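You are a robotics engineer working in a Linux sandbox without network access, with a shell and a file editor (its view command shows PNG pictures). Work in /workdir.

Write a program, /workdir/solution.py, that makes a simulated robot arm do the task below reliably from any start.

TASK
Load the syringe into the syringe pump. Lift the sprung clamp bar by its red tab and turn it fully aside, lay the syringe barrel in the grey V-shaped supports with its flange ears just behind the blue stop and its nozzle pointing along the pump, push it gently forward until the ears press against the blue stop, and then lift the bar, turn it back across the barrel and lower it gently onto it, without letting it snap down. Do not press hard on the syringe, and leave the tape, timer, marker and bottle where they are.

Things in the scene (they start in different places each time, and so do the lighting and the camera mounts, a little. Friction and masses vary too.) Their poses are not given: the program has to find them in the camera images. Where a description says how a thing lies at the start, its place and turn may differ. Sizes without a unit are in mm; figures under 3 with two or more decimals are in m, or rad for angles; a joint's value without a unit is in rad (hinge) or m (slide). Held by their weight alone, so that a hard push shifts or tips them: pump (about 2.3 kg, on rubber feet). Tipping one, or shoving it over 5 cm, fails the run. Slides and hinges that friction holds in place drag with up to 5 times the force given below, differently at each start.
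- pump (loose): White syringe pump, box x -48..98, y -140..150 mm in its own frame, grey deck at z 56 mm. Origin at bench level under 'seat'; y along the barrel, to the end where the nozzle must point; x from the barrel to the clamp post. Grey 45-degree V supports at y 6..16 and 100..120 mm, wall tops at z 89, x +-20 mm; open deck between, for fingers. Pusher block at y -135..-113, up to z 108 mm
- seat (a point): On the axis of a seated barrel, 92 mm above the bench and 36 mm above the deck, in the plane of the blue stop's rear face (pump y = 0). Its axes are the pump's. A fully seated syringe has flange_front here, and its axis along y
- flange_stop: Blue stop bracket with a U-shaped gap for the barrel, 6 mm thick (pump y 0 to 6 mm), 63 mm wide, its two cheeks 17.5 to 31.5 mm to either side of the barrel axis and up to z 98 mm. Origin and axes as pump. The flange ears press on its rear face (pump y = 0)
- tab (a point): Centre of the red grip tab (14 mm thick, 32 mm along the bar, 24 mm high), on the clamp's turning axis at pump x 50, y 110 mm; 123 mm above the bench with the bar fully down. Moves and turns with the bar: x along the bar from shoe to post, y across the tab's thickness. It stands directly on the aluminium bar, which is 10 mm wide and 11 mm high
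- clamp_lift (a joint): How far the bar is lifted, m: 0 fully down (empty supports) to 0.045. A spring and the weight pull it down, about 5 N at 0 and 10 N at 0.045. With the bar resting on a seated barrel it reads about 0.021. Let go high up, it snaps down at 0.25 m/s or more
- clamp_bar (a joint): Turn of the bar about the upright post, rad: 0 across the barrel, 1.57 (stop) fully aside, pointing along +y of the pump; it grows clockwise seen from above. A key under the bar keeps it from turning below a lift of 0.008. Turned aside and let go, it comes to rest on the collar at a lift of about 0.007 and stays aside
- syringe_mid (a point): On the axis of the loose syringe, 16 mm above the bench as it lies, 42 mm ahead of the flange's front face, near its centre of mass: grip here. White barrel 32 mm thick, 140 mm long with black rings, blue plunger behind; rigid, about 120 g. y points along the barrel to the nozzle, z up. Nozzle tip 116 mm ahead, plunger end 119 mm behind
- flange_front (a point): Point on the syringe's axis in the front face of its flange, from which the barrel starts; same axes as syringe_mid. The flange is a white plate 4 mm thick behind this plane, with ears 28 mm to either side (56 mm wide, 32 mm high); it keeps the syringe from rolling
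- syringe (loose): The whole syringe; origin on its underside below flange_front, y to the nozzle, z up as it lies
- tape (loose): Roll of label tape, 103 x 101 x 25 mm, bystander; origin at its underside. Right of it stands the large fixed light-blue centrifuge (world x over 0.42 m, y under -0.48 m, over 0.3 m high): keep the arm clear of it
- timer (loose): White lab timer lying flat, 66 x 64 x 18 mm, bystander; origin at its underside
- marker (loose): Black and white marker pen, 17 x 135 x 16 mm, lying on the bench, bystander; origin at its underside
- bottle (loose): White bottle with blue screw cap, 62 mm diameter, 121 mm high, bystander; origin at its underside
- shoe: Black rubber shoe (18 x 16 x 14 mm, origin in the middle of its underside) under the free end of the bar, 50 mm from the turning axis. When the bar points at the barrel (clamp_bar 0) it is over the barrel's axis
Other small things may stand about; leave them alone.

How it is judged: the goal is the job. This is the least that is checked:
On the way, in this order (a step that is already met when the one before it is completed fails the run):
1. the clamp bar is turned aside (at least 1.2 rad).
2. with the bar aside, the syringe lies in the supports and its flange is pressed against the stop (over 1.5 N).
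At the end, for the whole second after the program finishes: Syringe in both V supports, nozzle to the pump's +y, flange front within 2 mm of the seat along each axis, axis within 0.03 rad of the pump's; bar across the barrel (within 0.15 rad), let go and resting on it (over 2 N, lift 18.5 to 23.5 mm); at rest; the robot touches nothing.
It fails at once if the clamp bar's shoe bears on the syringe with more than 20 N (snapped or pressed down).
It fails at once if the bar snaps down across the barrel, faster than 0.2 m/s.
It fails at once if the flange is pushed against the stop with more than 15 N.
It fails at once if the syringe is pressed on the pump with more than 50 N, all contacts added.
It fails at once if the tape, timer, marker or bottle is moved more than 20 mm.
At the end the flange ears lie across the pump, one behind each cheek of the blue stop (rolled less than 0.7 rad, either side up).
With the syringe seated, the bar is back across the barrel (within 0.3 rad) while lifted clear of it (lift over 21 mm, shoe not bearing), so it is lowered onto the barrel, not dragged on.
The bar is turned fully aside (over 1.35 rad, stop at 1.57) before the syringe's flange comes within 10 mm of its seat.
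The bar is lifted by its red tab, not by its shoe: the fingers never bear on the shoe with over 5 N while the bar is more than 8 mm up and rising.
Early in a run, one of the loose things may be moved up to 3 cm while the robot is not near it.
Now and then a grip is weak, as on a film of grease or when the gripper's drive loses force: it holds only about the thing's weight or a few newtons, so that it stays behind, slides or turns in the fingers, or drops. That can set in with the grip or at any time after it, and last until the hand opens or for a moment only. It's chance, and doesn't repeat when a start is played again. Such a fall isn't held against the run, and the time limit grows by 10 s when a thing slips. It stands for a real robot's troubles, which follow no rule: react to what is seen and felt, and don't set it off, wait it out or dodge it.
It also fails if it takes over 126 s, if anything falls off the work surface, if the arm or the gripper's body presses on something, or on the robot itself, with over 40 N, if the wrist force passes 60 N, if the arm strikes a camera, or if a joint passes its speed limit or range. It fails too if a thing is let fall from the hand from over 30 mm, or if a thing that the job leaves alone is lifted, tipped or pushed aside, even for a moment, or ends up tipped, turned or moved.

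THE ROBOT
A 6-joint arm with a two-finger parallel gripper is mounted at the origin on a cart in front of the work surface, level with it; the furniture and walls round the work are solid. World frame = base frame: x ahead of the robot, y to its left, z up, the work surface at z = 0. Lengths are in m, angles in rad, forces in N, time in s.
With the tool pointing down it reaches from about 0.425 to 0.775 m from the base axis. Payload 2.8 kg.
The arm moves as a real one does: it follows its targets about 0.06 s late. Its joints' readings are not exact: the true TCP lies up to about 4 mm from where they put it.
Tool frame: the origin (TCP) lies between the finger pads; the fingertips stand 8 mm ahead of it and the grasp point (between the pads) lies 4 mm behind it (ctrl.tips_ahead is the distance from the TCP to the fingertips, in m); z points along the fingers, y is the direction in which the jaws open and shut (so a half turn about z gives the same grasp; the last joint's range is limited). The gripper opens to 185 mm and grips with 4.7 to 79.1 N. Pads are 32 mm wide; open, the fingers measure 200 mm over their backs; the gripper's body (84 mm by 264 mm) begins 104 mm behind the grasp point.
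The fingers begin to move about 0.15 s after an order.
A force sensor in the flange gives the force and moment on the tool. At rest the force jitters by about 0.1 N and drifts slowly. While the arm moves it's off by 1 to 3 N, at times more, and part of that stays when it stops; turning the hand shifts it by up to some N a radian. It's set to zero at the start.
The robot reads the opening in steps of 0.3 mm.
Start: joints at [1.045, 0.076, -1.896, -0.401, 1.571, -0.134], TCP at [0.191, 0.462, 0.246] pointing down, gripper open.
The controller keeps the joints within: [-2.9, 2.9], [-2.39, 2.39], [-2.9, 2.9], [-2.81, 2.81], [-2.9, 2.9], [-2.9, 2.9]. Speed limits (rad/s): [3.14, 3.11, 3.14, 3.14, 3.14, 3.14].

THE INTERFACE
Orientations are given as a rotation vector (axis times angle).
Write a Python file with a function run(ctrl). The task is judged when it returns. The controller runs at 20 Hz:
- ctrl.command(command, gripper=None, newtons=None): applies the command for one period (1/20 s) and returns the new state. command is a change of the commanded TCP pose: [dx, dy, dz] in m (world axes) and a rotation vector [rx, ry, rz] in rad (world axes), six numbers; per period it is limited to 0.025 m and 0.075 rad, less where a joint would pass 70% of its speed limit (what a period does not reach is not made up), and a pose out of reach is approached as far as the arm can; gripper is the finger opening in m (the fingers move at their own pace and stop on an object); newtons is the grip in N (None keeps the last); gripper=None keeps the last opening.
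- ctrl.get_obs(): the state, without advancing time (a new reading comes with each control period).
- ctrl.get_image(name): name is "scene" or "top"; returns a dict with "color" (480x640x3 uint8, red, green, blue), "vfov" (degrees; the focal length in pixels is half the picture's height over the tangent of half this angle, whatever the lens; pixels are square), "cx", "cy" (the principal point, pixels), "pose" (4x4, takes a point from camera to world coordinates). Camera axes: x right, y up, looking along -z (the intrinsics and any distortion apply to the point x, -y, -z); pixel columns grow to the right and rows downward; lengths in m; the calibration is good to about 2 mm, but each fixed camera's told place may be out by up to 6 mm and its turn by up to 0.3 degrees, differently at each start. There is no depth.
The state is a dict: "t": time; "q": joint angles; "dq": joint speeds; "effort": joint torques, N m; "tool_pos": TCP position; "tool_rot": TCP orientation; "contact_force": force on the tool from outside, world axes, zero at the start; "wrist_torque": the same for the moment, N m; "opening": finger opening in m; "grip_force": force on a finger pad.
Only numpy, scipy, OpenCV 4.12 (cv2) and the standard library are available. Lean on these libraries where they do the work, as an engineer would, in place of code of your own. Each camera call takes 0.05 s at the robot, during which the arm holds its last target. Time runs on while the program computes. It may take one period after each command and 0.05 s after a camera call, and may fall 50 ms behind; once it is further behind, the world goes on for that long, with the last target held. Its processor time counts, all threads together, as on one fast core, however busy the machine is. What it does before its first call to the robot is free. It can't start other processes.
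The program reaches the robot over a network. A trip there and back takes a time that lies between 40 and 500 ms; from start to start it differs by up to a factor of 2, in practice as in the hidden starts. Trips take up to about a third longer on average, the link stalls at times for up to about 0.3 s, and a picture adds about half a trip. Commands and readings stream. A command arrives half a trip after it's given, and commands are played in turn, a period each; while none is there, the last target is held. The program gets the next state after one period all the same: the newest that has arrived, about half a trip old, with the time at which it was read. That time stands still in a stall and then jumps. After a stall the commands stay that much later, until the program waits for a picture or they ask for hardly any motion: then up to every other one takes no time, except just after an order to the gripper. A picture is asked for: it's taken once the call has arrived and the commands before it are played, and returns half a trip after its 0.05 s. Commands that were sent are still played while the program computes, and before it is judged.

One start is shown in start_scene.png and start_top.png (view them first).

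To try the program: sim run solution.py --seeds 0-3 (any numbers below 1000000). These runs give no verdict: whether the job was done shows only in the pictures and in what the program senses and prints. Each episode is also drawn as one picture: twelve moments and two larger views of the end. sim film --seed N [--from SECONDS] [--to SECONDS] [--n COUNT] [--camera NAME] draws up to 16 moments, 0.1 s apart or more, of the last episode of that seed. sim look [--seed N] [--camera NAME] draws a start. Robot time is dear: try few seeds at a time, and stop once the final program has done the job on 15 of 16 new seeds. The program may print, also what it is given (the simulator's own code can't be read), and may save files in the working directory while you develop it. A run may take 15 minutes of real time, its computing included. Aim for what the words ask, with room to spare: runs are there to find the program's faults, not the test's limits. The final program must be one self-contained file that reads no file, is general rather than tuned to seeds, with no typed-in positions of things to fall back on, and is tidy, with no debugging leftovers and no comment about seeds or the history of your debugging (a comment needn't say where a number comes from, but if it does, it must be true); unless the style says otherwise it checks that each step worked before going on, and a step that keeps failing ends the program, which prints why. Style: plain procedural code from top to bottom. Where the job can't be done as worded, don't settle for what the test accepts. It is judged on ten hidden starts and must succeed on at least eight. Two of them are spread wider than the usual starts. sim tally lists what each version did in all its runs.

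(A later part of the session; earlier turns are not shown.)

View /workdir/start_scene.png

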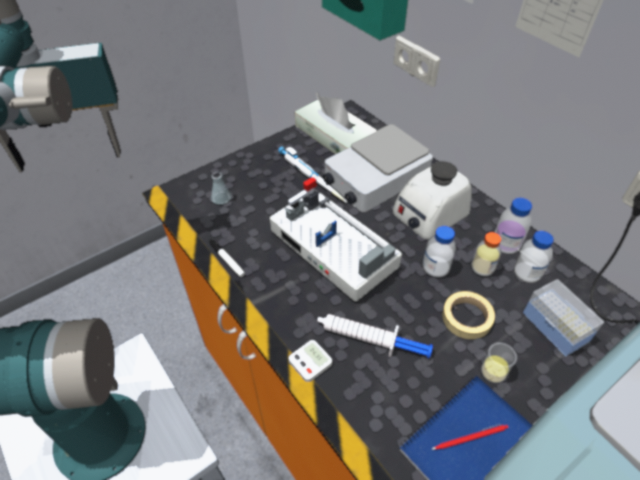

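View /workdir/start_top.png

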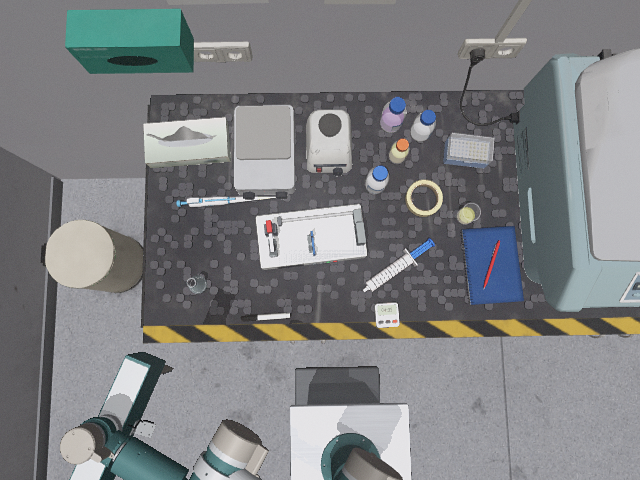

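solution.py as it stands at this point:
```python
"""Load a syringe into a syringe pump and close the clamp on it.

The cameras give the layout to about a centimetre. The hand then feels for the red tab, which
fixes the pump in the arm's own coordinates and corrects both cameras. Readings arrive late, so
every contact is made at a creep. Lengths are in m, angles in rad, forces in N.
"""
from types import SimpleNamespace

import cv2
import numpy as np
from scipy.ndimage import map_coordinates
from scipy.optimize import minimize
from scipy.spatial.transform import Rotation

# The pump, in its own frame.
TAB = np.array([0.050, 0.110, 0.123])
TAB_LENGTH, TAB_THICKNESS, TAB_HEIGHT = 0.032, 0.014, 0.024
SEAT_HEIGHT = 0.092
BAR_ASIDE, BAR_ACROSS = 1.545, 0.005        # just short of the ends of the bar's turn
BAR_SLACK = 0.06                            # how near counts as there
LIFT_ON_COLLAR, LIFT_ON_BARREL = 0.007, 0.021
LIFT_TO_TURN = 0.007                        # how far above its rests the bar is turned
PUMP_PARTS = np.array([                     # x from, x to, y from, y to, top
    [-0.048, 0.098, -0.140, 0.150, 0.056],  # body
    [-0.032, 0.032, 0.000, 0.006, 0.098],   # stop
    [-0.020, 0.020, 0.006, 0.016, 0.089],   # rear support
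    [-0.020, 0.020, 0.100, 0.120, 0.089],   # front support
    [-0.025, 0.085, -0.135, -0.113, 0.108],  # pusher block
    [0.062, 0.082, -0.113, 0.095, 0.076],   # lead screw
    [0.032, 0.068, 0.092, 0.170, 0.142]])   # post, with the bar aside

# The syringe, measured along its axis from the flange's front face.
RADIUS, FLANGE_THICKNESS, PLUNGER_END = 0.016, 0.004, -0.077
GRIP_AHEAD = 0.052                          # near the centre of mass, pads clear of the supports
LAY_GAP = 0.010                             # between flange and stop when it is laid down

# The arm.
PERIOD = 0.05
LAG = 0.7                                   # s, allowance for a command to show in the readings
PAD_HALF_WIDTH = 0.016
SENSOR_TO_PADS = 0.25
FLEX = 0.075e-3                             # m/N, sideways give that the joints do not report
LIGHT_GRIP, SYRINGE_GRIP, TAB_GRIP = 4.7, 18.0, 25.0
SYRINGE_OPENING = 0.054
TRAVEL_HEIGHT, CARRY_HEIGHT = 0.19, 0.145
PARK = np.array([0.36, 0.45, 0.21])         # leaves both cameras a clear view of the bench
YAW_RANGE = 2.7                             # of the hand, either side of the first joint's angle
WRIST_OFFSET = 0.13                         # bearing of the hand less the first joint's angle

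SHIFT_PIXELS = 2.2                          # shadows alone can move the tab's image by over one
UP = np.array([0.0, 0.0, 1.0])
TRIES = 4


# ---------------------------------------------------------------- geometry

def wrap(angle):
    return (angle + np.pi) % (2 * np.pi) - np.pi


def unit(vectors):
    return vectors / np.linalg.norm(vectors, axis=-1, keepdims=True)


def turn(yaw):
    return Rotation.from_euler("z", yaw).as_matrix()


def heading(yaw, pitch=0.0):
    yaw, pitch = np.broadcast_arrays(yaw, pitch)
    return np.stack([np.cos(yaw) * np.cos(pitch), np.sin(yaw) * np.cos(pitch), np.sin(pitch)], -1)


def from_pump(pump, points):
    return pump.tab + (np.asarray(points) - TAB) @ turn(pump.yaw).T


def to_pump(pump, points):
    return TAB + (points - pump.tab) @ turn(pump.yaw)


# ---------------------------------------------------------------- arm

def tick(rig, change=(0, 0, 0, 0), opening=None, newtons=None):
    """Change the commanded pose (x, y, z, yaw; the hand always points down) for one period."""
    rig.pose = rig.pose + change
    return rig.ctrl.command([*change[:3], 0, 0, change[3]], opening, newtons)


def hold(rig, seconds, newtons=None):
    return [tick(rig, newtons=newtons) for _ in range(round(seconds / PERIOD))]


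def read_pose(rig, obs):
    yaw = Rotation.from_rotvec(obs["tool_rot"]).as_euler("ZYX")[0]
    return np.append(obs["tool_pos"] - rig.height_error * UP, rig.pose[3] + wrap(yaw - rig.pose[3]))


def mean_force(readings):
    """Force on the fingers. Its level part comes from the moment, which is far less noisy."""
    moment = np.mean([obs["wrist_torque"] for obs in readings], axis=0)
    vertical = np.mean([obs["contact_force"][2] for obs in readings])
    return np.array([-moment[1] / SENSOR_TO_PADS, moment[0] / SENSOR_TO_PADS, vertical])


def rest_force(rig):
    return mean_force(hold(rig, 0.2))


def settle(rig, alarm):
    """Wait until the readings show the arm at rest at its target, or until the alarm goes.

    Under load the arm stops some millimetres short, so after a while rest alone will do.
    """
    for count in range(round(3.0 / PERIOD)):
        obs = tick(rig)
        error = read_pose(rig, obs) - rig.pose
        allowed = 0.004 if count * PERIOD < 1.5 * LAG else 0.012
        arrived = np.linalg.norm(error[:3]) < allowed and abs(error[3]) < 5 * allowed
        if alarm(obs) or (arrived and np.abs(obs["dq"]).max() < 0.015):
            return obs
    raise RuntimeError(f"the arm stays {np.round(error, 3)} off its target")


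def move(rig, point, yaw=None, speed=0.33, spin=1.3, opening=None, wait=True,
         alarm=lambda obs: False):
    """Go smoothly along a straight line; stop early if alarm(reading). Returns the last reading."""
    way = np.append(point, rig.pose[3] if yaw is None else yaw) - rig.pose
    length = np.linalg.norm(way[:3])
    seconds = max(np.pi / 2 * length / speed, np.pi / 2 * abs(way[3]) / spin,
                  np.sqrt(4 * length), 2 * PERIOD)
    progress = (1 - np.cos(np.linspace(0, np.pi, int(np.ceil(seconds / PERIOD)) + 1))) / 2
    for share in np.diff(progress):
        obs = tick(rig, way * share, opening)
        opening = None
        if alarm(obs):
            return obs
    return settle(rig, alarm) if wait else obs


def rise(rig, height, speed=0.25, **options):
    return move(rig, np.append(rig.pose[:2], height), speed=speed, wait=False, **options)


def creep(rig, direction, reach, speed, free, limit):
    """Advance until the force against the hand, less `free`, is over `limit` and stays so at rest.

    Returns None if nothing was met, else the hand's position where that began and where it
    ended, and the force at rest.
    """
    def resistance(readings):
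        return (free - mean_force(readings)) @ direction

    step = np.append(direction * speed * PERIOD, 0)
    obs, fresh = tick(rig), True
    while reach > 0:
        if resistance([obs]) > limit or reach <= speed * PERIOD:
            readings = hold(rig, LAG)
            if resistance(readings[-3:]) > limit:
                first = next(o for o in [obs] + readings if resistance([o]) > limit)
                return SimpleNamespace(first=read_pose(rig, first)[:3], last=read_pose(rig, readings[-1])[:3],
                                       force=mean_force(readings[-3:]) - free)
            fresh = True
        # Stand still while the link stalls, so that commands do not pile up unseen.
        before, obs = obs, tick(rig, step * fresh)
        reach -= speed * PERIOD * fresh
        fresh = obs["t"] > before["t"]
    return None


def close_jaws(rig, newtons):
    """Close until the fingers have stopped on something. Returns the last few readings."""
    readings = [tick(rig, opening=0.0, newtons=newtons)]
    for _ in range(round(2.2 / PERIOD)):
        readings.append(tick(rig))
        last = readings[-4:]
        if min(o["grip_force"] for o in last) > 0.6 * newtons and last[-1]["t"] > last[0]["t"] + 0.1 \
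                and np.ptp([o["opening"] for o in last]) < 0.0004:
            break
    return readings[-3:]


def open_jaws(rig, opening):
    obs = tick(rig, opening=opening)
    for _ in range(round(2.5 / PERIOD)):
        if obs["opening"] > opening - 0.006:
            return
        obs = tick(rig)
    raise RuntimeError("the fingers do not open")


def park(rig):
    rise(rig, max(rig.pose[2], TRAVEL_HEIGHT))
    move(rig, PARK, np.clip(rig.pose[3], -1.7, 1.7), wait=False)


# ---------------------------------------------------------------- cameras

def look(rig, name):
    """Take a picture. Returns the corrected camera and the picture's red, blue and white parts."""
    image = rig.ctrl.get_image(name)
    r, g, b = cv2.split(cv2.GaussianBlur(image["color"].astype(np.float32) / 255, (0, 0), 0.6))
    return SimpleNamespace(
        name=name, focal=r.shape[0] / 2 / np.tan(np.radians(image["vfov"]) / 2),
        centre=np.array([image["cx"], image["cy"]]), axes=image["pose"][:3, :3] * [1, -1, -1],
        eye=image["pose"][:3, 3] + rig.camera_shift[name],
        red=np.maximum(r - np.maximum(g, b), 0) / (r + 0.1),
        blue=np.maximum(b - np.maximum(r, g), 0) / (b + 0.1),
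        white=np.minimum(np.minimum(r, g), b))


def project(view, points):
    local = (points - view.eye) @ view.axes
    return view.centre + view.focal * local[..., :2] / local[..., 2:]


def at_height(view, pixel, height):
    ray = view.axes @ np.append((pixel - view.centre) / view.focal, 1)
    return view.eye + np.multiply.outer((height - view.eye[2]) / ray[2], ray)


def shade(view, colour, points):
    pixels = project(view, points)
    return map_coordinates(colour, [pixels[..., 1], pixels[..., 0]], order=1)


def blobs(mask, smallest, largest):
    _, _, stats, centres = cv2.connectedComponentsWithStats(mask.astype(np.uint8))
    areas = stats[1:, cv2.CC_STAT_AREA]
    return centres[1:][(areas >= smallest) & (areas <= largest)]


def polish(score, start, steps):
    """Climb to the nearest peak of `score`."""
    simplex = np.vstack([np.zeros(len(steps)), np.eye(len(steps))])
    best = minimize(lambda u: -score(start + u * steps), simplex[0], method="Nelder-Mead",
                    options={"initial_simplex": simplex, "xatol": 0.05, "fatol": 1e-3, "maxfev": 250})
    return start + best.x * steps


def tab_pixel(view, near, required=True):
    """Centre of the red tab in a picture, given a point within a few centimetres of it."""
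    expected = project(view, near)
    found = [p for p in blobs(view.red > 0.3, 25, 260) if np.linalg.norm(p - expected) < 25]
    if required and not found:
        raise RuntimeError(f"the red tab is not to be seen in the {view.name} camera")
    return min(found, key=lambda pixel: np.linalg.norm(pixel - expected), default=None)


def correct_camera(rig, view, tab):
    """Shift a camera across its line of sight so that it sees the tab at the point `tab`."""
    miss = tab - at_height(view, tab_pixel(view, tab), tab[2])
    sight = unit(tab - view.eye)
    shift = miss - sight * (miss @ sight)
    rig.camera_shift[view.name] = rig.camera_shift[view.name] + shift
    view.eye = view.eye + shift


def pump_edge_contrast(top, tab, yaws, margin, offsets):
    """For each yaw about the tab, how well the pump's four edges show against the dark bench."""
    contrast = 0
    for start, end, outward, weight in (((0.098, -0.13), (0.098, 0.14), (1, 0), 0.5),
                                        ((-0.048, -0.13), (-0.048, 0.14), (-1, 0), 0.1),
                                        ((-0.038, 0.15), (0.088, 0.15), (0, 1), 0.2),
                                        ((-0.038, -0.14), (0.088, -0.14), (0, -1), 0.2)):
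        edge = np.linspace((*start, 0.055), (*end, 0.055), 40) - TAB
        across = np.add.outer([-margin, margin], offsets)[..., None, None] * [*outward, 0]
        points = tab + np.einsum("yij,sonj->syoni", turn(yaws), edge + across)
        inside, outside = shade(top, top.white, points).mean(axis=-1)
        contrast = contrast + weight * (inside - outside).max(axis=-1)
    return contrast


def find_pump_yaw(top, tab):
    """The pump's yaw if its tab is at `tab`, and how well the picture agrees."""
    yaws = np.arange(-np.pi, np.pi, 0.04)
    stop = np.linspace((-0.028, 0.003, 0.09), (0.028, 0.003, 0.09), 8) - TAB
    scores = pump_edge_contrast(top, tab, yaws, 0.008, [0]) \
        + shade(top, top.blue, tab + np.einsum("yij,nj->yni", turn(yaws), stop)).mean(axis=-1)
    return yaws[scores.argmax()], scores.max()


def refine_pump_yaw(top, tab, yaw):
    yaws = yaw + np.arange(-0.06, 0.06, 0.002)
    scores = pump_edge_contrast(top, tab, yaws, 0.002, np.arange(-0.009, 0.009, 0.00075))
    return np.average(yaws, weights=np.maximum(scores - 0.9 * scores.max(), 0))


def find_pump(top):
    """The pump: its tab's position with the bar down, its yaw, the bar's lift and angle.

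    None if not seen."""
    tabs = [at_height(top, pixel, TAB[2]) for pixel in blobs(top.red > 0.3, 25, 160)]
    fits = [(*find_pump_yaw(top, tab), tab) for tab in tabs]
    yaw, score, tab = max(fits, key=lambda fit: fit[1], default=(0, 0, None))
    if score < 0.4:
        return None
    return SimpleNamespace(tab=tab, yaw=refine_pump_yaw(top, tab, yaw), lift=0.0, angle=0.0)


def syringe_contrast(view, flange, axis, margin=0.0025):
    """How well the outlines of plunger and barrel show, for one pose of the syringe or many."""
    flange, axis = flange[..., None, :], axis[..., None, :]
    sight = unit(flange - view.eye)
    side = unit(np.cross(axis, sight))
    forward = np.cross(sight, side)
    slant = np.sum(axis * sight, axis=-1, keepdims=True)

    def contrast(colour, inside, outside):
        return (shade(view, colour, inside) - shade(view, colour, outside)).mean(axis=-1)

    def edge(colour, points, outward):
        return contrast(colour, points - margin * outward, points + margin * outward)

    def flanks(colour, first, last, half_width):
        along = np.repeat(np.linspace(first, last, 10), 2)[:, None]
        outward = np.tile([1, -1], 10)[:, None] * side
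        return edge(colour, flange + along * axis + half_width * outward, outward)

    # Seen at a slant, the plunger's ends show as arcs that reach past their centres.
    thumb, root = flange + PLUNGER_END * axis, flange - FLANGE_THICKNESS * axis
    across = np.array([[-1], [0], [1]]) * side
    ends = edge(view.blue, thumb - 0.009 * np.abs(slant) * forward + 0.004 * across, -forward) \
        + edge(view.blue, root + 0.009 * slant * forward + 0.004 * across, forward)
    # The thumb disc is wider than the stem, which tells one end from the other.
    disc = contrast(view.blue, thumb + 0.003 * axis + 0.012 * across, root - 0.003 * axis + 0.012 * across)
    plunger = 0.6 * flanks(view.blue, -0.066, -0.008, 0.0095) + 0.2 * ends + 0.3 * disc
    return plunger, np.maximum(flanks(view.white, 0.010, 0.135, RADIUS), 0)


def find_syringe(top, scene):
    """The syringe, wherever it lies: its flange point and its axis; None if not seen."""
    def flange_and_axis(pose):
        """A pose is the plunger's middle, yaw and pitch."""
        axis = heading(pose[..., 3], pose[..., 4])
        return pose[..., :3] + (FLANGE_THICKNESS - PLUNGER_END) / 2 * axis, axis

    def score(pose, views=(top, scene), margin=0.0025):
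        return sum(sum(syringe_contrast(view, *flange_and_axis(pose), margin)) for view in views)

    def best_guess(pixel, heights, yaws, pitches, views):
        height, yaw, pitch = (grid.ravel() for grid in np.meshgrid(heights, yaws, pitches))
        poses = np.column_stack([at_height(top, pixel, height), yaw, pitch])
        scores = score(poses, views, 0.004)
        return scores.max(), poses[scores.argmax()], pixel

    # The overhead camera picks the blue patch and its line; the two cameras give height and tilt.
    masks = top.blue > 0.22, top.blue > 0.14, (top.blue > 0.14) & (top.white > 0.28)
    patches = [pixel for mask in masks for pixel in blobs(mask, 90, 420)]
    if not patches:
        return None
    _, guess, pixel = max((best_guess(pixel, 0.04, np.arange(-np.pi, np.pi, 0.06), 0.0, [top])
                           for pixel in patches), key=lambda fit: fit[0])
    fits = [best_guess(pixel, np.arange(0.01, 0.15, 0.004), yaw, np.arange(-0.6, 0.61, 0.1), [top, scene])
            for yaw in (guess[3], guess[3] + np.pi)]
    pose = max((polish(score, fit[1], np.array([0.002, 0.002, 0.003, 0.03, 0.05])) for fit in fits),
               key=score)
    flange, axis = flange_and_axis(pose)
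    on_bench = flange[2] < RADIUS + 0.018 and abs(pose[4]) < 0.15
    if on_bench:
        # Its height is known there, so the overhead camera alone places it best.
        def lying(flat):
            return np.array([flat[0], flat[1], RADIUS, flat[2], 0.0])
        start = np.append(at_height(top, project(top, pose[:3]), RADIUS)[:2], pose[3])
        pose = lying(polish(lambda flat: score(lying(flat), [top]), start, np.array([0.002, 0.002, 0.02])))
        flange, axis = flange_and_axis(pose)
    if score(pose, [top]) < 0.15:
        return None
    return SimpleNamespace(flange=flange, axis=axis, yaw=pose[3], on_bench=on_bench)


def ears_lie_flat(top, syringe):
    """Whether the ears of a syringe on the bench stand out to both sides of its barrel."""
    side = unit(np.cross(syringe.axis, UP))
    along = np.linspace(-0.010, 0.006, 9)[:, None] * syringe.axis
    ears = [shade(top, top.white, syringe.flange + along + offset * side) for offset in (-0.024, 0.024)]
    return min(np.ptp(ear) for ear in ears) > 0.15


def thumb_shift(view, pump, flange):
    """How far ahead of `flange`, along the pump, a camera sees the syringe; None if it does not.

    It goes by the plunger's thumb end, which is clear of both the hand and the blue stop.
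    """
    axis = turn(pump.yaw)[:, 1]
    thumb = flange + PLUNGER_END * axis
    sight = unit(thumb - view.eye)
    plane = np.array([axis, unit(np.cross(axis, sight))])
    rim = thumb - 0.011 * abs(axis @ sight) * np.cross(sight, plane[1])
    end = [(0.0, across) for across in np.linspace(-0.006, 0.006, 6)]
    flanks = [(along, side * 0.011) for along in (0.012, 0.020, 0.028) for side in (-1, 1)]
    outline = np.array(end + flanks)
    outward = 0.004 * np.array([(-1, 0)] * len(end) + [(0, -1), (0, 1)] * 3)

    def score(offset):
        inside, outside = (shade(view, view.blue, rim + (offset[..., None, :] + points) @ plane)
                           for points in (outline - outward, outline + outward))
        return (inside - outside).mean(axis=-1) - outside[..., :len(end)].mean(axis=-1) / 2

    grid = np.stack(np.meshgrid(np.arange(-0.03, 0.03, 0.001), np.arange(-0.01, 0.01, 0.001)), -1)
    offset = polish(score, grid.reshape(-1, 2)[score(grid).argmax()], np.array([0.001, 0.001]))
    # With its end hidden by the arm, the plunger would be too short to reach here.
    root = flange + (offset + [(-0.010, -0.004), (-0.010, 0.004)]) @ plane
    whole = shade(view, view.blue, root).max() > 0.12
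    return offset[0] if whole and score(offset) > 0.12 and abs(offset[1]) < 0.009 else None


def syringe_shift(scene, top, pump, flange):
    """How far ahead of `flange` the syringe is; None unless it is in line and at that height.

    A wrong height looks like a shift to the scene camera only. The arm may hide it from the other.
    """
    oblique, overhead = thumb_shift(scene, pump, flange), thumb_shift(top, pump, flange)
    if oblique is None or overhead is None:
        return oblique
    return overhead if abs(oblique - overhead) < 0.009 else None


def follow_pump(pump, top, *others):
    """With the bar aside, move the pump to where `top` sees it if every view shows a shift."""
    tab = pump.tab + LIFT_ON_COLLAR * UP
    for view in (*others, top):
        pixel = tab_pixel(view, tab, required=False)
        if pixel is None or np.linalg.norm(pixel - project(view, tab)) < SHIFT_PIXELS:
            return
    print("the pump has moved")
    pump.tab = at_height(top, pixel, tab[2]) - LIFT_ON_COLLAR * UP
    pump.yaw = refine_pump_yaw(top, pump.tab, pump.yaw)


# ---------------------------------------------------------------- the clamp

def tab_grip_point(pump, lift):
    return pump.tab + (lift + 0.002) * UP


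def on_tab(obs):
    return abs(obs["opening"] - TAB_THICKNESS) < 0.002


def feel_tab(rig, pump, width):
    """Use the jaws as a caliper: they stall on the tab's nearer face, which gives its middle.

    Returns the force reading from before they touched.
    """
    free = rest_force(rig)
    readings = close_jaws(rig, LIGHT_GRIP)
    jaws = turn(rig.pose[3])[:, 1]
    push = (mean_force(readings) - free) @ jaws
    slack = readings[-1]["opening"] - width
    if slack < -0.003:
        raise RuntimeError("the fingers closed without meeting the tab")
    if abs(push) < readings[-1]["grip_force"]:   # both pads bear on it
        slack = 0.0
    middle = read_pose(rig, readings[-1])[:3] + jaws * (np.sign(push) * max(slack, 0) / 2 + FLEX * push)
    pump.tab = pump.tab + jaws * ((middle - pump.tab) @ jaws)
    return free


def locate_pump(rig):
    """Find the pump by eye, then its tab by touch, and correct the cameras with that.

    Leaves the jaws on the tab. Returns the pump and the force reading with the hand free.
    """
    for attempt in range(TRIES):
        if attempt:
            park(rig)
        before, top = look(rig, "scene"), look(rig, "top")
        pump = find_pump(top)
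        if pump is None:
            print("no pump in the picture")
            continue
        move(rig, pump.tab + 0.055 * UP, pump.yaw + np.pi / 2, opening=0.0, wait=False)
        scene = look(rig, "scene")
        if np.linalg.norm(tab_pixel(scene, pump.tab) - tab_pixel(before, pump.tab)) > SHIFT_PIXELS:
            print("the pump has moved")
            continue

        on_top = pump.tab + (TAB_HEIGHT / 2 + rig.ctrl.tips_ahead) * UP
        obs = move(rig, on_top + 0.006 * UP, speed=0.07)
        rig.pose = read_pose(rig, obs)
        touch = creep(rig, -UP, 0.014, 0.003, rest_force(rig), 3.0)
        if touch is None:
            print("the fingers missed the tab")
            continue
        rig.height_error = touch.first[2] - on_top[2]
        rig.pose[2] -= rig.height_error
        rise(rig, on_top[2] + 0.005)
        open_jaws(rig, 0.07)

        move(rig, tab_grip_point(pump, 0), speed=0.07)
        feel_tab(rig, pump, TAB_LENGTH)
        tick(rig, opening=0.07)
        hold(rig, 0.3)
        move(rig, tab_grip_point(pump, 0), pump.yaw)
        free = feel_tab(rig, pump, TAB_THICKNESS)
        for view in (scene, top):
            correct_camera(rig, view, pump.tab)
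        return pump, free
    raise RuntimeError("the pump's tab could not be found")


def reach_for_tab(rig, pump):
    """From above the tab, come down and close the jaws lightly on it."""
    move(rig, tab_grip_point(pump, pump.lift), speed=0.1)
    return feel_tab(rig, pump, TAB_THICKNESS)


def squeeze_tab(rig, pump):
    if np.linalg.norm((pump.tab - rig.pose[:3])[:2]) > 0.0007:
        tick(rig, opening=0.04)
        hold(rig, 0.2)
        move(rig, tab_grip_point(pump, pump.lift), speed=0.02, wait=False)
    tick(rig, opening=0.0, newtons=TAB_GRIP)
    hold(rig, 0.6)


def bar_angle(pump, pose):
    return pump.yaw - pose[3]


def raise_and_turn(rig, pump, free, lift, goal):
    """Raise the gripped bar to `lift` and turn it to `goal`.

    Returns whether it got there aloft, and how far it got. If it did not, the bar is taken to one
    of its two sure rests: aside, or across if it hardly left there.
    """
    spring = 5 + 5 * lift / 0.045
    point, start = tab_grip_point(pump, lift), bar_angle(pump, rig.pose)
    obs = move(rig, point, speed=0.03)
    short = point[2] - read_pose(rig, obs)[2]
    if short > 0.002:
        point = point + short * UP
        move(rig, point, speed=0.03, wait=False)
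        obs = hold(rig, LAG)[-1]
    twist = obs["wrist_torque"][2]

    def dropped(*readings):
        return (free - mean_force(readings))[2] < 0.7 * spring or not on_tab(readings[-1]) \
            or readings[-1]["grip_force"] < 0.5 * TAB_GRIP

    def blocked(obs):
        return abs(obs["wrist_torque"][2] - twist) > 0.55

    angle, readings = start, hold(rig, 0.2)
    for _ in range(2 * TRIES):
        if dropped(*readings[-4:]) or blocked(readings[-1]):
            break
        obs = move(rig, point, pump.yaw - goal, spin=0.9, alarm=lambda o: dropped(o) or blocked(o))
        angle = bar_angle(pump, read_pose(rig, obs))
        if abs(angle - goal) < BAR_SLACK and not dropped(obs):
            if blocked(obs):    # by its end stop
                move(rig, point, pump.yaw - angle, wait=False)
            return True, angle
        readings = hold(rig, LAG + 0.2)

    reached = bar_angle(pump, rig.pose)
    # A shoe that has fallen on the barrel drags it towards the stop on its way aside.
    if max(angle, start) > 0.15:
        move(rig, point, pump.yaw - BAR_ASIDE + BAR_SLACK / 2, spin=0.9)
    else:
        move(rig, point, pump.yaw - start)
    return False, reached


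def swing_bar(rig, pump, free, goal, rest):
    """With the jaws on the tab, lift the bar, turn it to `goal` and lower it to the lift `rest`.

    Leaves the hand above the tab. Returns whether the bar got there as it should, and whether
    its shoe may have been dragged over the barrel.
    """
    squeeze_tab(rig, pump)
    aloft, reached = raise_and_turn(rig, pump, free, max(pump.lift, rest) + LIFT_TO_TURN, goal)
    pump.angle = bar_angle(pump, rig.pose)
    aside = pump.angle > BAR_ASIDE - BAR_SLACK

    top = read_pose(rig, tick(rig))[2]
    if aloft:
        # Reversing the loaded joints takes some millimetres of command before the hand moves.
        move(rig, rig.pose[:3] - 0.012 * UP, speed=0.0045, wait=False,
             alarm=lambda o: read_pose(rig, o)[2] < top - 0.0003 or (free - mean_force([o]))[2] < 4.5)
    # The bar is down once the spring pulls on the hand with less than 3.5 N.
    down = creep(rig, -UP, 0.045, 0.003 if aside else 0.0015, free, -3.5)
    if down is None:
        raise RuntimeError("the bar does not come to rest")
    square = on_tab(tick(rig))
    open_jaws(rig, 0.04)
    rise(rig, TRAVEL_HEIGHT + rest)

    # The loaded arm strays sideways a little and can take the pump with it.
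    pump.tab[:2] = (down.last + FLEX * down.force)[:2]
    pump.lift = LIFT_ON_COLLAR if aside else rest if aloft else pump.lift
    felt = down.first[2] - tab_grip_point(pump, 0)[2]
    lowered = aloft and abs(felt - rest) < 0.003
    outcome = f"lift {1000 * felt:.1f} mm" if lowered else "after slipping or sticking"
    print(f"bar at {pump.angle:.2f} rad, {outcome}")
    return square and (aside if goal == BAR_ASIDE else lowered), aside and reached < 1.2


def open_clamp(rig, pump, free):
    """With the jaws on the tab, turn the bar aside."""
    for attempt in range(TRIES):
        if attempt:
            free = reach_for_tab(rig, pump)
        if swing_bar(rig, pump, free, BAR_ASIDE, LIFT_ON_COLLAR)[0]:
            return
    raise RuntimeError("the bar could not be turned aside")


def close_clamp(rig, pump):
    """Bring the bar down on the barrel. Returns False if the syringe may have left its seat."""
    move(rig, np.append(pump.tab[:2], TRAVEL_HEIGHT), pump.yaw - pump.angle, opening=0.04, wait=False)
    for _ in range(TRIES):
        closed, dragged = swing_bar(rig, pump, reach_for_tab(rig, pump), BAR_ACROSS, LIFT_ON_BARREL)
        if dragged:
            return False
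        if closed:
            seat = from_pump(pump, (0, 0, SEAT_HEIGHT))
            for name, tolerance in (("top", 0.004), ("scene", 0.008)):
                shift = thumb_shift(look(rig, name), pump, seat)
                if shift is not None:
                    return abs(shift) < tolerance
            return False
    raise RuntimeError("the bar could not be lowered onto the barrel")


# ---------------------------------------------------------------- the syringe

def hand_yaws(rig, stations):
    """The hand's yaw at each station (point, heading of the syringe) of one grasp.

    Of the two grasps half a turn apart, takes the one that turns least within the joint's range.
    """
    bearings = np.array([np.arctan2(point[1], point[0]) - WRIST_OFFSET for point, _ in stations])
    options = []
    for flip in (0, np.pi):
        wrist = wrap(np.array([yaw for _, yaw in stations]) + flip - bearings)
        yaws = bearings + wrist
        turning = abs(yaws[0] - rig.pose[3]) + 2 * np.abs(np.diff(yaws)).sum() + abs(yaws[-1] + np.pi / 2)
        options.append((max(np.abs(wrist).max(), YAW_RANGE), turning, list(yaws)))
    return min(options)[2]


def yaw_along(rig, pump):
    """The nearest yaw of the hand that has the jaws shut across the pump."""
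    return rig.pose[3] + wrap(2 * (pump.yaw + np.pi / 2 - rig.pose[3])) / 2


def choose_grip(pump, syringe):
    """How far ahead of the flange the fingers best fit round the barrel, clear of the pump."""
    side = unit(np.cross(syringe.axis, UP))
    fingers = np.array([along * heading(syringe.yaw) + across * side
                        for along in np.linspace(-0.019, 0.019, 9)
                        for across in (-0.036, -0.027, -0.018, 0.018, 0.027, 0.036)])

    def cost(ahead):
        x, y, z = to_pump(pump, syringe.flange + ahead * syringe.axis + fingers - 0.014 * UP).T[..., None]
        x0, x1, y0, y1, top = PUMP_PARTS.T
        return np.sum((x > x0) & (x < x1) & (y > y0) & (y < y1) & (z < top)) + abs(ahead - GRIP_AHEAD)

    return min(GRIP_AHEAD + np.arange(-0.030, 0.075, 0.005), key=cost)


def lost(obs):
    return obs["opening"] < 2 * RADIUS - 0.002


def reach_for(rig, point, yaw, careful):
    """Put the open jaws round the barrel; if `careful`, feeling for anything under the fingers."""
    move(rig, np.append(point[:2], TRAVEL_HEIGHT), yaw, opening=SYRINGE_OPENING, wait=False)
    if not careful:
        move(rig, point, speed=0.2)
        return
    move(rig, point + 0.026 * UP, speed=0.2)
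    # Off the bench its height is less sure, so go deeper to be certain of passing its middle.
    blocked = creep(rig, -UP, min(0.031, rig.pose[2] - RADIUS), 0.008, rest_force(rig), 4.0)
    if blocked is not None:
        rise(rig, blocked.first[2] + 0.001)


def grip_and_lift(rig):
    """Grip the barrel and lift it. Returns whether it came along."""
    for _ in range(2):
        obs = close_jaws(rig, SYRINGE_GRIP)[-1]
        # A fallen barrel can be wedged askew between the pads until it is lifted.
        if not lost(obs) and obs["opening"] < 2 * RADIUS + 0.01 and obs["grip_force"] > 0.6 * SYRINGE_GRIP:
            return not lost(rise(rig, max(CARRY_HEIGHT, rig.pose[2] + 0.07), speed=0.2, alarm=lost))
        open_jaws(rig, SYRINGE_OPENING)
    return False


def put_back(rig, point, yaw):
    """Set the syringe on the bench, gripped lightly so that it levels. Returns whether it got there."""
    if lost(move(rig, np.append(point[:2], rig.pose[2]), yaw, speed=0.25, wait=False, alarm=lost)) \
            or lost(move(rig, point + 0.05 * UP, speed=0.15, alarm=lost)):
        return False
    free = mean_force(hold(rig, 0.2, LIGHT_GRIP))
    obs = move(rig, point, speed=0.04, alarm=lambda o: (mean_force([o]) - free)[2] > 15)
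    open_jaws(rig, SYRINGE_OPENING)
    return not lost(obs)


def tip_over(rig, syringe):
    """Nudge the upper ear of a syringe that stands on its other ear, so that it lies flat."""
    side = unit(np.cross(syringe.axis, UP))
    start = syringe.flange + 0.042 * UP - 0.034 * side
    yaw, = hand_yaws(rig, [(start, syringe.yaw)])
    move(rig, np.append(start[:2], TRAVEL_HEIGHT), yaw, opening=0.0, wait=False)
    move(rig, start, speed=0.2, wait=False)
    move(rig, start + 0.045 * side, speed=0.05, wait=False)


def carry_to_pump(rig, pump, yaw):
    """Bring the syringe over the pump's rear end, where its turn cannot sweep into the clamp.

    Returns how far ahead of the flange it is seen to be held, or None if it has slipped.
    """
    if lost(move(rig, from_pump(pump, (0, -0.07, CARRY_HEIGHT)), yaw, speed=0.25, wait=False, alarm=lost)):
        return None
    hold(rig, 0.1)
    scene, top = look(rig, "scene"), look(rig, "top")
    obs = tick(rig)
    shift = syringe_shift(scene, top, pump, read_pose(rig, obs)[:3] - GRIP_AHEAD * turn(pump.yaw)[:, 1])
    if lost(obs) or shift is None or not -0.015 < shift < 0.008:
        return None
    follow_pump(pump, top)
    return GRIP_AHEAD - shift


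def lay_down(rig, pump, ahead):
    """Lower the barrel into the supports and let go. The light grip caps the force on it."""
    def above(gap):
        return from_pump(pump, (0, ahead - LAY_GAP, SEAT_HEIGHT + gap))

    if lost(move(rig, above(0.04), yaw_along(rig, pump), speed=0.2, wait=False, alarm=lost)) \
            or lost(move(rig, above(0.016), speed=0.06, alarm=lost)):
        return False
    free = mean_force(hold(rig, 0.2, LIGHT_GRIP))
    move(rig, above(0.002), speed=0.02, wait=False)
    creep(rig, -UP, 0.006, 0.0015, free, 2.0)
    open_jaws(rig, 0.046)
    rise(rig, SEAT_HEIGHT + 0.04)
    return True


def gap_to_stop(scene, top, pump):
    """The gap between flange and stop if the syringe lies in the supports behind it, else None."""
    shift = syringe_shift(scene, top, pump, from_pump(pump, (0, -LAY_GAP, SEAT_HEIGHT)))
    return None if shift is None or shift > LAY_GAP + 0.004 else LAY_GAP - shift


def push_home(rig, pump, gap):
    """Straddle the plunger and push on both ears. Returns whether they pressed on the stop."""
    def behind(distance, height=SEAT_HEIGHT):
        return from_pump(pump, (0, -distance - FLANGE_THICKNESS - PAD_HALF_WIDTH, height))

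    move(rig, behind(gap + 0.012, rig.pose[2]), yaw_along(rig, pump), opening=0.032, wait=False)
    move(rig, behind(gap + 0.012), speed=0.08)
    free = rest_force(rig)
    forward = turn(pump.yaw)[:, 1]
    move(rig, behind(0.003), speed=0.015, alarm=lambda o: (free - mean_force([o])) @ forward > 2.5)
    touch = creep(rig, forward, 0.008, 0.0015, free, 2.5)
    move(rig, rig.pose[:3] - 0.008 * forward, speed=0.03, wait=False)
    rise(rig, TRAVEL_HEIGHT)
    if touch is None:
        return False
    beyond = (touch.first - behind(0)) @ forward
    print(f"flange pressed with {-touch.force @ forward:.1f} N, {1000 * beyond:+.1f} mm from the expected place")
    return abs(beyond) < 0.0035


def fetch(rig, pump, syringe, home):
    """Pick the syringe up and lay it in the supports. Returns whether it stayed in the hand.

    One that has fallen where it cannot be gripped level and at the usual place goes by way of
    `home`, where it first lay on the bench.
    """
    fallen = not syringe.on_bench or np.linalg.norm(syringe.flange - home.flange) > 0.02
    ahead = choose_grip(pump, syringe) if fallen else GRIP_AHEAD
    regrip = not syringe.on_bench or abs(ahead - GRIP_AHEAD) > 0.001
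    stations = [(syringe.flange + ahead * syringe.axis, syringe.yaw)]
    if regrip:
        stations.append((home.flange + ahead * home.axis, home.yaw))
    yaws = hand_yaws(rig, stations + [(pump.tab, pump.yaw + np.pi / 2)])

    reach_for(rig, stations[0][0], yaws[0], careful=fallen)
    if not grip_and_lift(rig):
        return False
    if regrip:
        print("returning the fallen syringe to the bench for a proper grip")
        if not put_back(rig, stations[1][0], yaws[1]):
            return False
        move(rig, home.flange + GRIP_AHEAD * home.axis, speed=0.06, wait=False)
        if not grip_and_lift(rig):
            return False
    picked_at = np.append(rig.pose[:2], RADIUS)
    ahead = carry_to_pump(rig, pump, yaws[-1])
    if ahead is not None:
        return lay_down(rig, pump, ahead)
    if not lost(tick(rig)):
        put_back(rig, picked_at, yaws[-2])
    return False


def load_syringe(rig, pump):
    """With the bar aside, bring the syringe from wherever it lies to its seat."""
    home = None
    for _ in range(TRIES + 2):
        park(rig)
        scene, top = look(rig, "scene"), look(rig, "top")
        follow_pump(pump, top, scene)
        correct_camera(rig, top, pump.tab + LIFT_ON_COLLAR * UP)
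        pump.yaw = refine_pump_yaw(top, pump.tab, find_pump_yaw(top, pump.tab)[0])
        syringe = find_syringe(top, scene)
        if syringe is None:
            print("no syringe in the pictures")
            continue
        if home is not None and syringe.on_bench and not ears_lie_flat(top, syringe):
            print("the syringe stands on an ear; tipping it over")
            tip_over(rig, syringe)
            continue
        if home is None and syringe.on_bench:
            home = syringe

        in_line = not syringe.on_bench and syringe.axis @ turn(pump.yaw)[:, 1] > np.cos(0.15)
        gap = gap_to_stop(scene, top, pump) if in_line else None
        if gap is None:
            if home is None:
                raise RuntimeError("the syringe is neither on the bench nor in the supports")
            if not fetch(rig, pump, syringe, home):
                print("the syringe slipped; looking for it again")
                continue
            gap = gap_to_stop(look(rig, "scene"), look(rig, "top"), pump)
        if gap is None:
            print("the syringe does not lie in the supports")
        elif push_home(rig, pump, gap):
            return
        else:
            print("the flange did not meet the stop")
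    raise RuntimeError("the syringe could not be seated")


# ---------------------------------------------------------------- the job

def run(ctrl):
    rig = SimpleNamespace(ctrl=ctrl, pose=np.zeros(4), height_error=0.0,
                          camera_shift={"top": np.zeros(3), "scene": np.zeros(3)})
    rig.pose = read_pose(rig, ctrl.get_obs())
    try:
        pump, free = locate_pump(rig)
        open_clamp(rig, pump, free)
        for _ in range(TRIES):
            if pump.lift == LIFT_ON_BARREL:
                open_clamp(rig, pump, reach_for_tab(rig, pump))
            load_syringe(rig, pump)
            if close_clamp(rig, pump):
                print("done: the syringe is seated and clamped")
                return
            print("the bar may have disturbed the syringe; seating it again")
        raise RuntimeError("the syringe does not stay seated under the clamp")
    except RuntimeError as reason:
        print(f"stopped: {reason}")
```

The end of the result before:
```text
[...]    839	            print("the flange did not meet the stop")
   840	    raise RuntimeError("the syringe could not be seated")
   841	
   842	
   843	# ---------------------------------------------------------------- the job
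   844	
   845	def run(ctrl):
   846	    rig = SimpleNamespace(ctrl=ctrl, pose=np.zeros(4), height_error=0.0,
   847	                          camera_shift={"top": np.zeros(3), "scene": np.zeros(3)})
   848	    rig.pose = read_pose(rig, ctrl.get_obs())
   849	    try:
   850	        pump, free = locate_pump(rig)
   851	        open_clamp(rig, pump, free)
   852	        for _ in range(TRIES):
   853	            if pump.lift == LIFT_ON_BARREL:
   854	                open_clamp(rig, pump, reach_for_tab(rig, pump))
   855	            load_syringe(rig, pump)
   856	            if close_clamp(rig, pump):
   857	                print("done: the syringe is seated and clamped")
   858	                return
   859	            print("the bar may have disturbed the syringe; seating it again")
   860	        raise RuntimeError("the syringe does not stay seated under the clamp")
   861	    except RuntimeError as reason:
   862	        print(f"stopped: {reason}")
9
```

```bash
cd /workdir; python3 - <<'E'
s=open('/workdir/solution.py').read()
def rep(a,b):
    global s
    assert s.count(a)==1,(a,s.count(a))
    s=s.replace(a,b)
def cut(a,b,new):
    global s
    i=s.index(a); j=s.index(b,i); s=s[:i]+new+s[j:]
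rep('''Readings arrive late, so
every contact is made at a creep. Lengths''','''Readings arrive late, so
delicate contacts are made at a creep. Lengths''')
cut('def move(','def rise','''def move(rig, point, yaw=None, speed=0.33, spin=1.2, opening=None, wait=True,
         alarm=lambda obs: False):
    """Go smoothly to `point`, stopping early if alarm(reading). Returns the last reading.

    The path curves round the arm's base, so that it stays in reach if its ends are.
    """
    goal = np.append(point, rig.pose[3] if yaw is None else yaw)
    start, end = (np.array([np.hypot(*p[:2]), np.arctan2(p[1], p[0]), *p[2:]])
                  for p in (rig.pose, goal))
    length = np.linalg.norm((goal - rig.pose)[:3])
    seconds = max(np.pi / 2 * length / speed, np.pi / 2 * abs(end[3] - start[3]) / spin,
                  np.sqrt(4 * length), 2 * PERIOD)
    for phase in np.linspace(0, np.pi, int(np.ceil(seconds / PERIOD)) + 1)[1:]:
        radius, bearing, *rest = start + (end - start) * (1 - np.cos(phase)) / 2
        pose = np.array([radius * np.cos(bearing), radius * np.sin(bearing), *rest])
        obs = tick(rig, pose - rig.pose, opening)
        opening = None
        if alarm(obs):
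            return obs
    return settle(rig, alarm) if wait else obs


''')
rep("PARK = np.array([0.36, 0.45, 0.21]) ","PARK = np.array([0.32, 0.47, 0.21]) ")
rep('''    """The pump: its tab's position with the bar down, its yaw, the bar's lift and angle.

    None if not seen."""''','''    """The pump (its tab with the bar down, its yaw, the bar's lift and angle); None if not seen."""''')
cut('def follow_pump','# ---------------------------------------------------------------- the clamp','''def follow_pump(pump, pixels, top, *others):
    """With the bar aside, move the pump to where `top` sees it if all views show it `pixels` off."""
    tab = pump.tab + LIFT_ON_COLLAR * UP
    for view in (*others, top):
        pixel = tab_pixel(view, tab, required=False)
        if pixel is None or np.linalg.norm(pixel - project(view, tab)) < pixels:
            return
    print("the pump has moved")
    pump.tab = at_height(top, pixel, tab[2]) - LIFT_ON_COLLAR * UP
    pump.yaw = refine_pump_yaw(top, pump.tab, pump.yaw)


''')
rep("    follow_pump(pump, top)\n","    follow_pump(pump, 2 * SHIFT_PIXELS, top)    # the arm may hide part of the tab here\n")
rep("follow_pump(pump, top, scene)","follow_pump(pump, SHIFT_PIXELS, top, scene)")
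rep("if max(angle, start) > 0.15:","if start > 0.15 or (angle > 0.15 and not blocked(readings[-1])):")
rep("aside, or across if it hardly left there.","aside, or across if it hardly left there or jammed on the way.")
rep("TRIES = 4\n","TRIES = 4\nLATEST_RESTART = 80                         # s, after which reopening the clamp cannot end in time\n")
rep('''            if pump.lift == LIFT_ON_BARREL:
''','''            if pump.lift == LIFT_ON_BARREL:
                if ctrl.get_obs()["t"] > LATEST_RESTART:
                    raise RuntimeError("no time is left to open the clamp and reseat the syringe")
''')
rep('print("the bar may have disturbed the syringe; seating it again")','print("the bar may have disturbed the syringe")')
# line lengths
rep('''                return SimpleNamespace(first=read_pose(rig, first)[:3], last=read_pose(rig, readings[-1])[:3],
''','''                return SimpleNamespace(first=read_pose(rig, first)[:3],
                                       last=read_pose(rig, readings[-1])[:3],
''')
rep('''    disc = contrast(view.blue, thumb + 0.003 * axis + 0.012 * across, root - 0.003 * axis + 0.012 * across)
''','''    disc = contrast(view.blue, thumb + 0.003 * axis + 0.012 * across,
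                    root - 0.003 * axis + 0.012 * across)
''')
rep('''    fits = [best_guess(pixel, np.arange(0.01, 0.15, 0.004), yaw, np.arange(-0.6, 0.61, 0.1), [top, scene])
            for yaw in (guess[3], guess[3] + np.pi)]
''','''    heights, pitches = np.arange(0.01, 0.15, 0.004), np.arange(-0.6, 0.61, 0.1)
    fits = [best_guess(pixel, heights, guess[3] + flip, pitches, [top, scene]) for flip in (0, np.pi)]
''')
rep('''        pose = lying(polish(lambda flat: score(lying(flat), [top]), start, np.array([0.002, 0.002, 0.02])))
''','''        steps = np.array([0.002, 0.002, 0.02])
        pose = lying(polish(lambda flat: score(lying(flat), [top]), start, steps))
''')
rep('''        x, y, z = to_pump(pump, syringe.flange + ahead * syringe.axis + fingers - 0.014 * UP).T[..., None]
''','''        tips = syringe.flange + ahead * syringe.axis + fingers - 0.014 * UP
        x, y, z = to_pump(pump, tips).T[..., None]
''')
rep('''        if not lost(obs) and obs["opening"] < 2 * RADIUS + 0.01 and obs["grip_force"] > 0.6 * SYRINGE_GRIP:
''','''        on_barrel = not lost(obs) and obs["opening"] < 2 * RADIUS + 0.01
        if on_barrel and obs["grip_force"] > 0.6 * SYRINGE_GRIP:
''')
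rep('''    if lost(move(rig, from_pump(pump, (0, -0.07, CARRY_HEIGHT)), yaw, speed=0.25, wait=False, alarm=lost)):
''','''    point = from_pump(pump, (0, -0.07, CARRY_HEIGHT))
    if lost(move(rig, point, yaw, speed=0.25, wait=False, alarm=lost)):
''')
rep('''    print(f"flange pressed with {-touch.force @ forward:.1f} N, {1000 * beyond:+.1f} mm from the expected place")
''','''    print(f"flange pressed with {-touch.force @ forward:.1f} N, "
          f"{1000 * beyond:+.1f} mm from the expected place")
''')
open('/workdir/solution.py','w').write(s)
E
python3 -m pyflakes solution.py; awk 'length>105' solution.py; sim run solution.py --seeds 200-203
```

```text
        turning = abs(yaws[0] - rig.pose[3]) + 2 * np.abs(np.diff(yaws)).sum() + abs(yaws[-1] + np.pi / 2)
seed 200: ran (74.05 s, 0.16 s of it while the program computed)
  peaks (forces smoothed over 0.04 s; joint_speed as a share of its limit): {'wrist_N': 12.54, 'joint_speed': 0.37}
  printed:
    bar at 1.54 rad, lift 7.2 mm
    flange pressed with 6.6 N, -0.6 mm from the expected place
    bar at 0.00 rad, lift 20.8 mm
    done: the syringe is seated and clamped
seed 201: ran (78.48 s, 0.11 s of it while the program computed)
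  peaks (forces smoothed over 0.04 s; joint_speed as a share of its limit): {'wrist_N': 12.52, 'joint_speed': 0.51}
  printed:
    bar at 1.54 rad, lift 7.6 mm
    flange pressed with 5.5 N, -0.1 mm from the expected place
    bar at 0.00 rad, lift 20.9 mm
    done: the syringe is seated and clamped
seed 202: ran (80.47 s, 0.29 s of it while the program computed)
  peaks (forces smoothed over 0.04 s; joint_speed as a share of its limit): {'wrist_N': 13.8, 'joint_speed': 0.51}
  printed:
    the pump has moved
    bar at 1.54 rad, lift 7.9 mm
    flange pressed with 7.0 N, +0.2 mm from the expected place
    bar at 0.00 rad, lift 21.1 mm
    done: the syringe is seated and clamped
seed 203: ran (84.71 s, 0.24 s of it while the program computed)
  peaks (forces smoothed over 0.04 s; joint_speed as a share of its limit): {'wrist_N': 15.14, 'joint_speed': 0.54}
  printed:
    bar at 1.54 rad, lift 6.3 mm
    flange pressed with 5.0 N, -0.4 mm from the expected place
    bar at 0.00 rad, lift 20.3 mm
    done: the syringe is seated and clamped
seed 200 drawn, picture: /workdir/pics/film_26_200.png
seed 201 drawn, picture: /workdir/pics/film_26_201.png
seed 202 drawn, picture: /workdir/pics/film_26_202.png
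seed 203 drawn, picture: /workdir/pics/film_26_203.png
4 run
```

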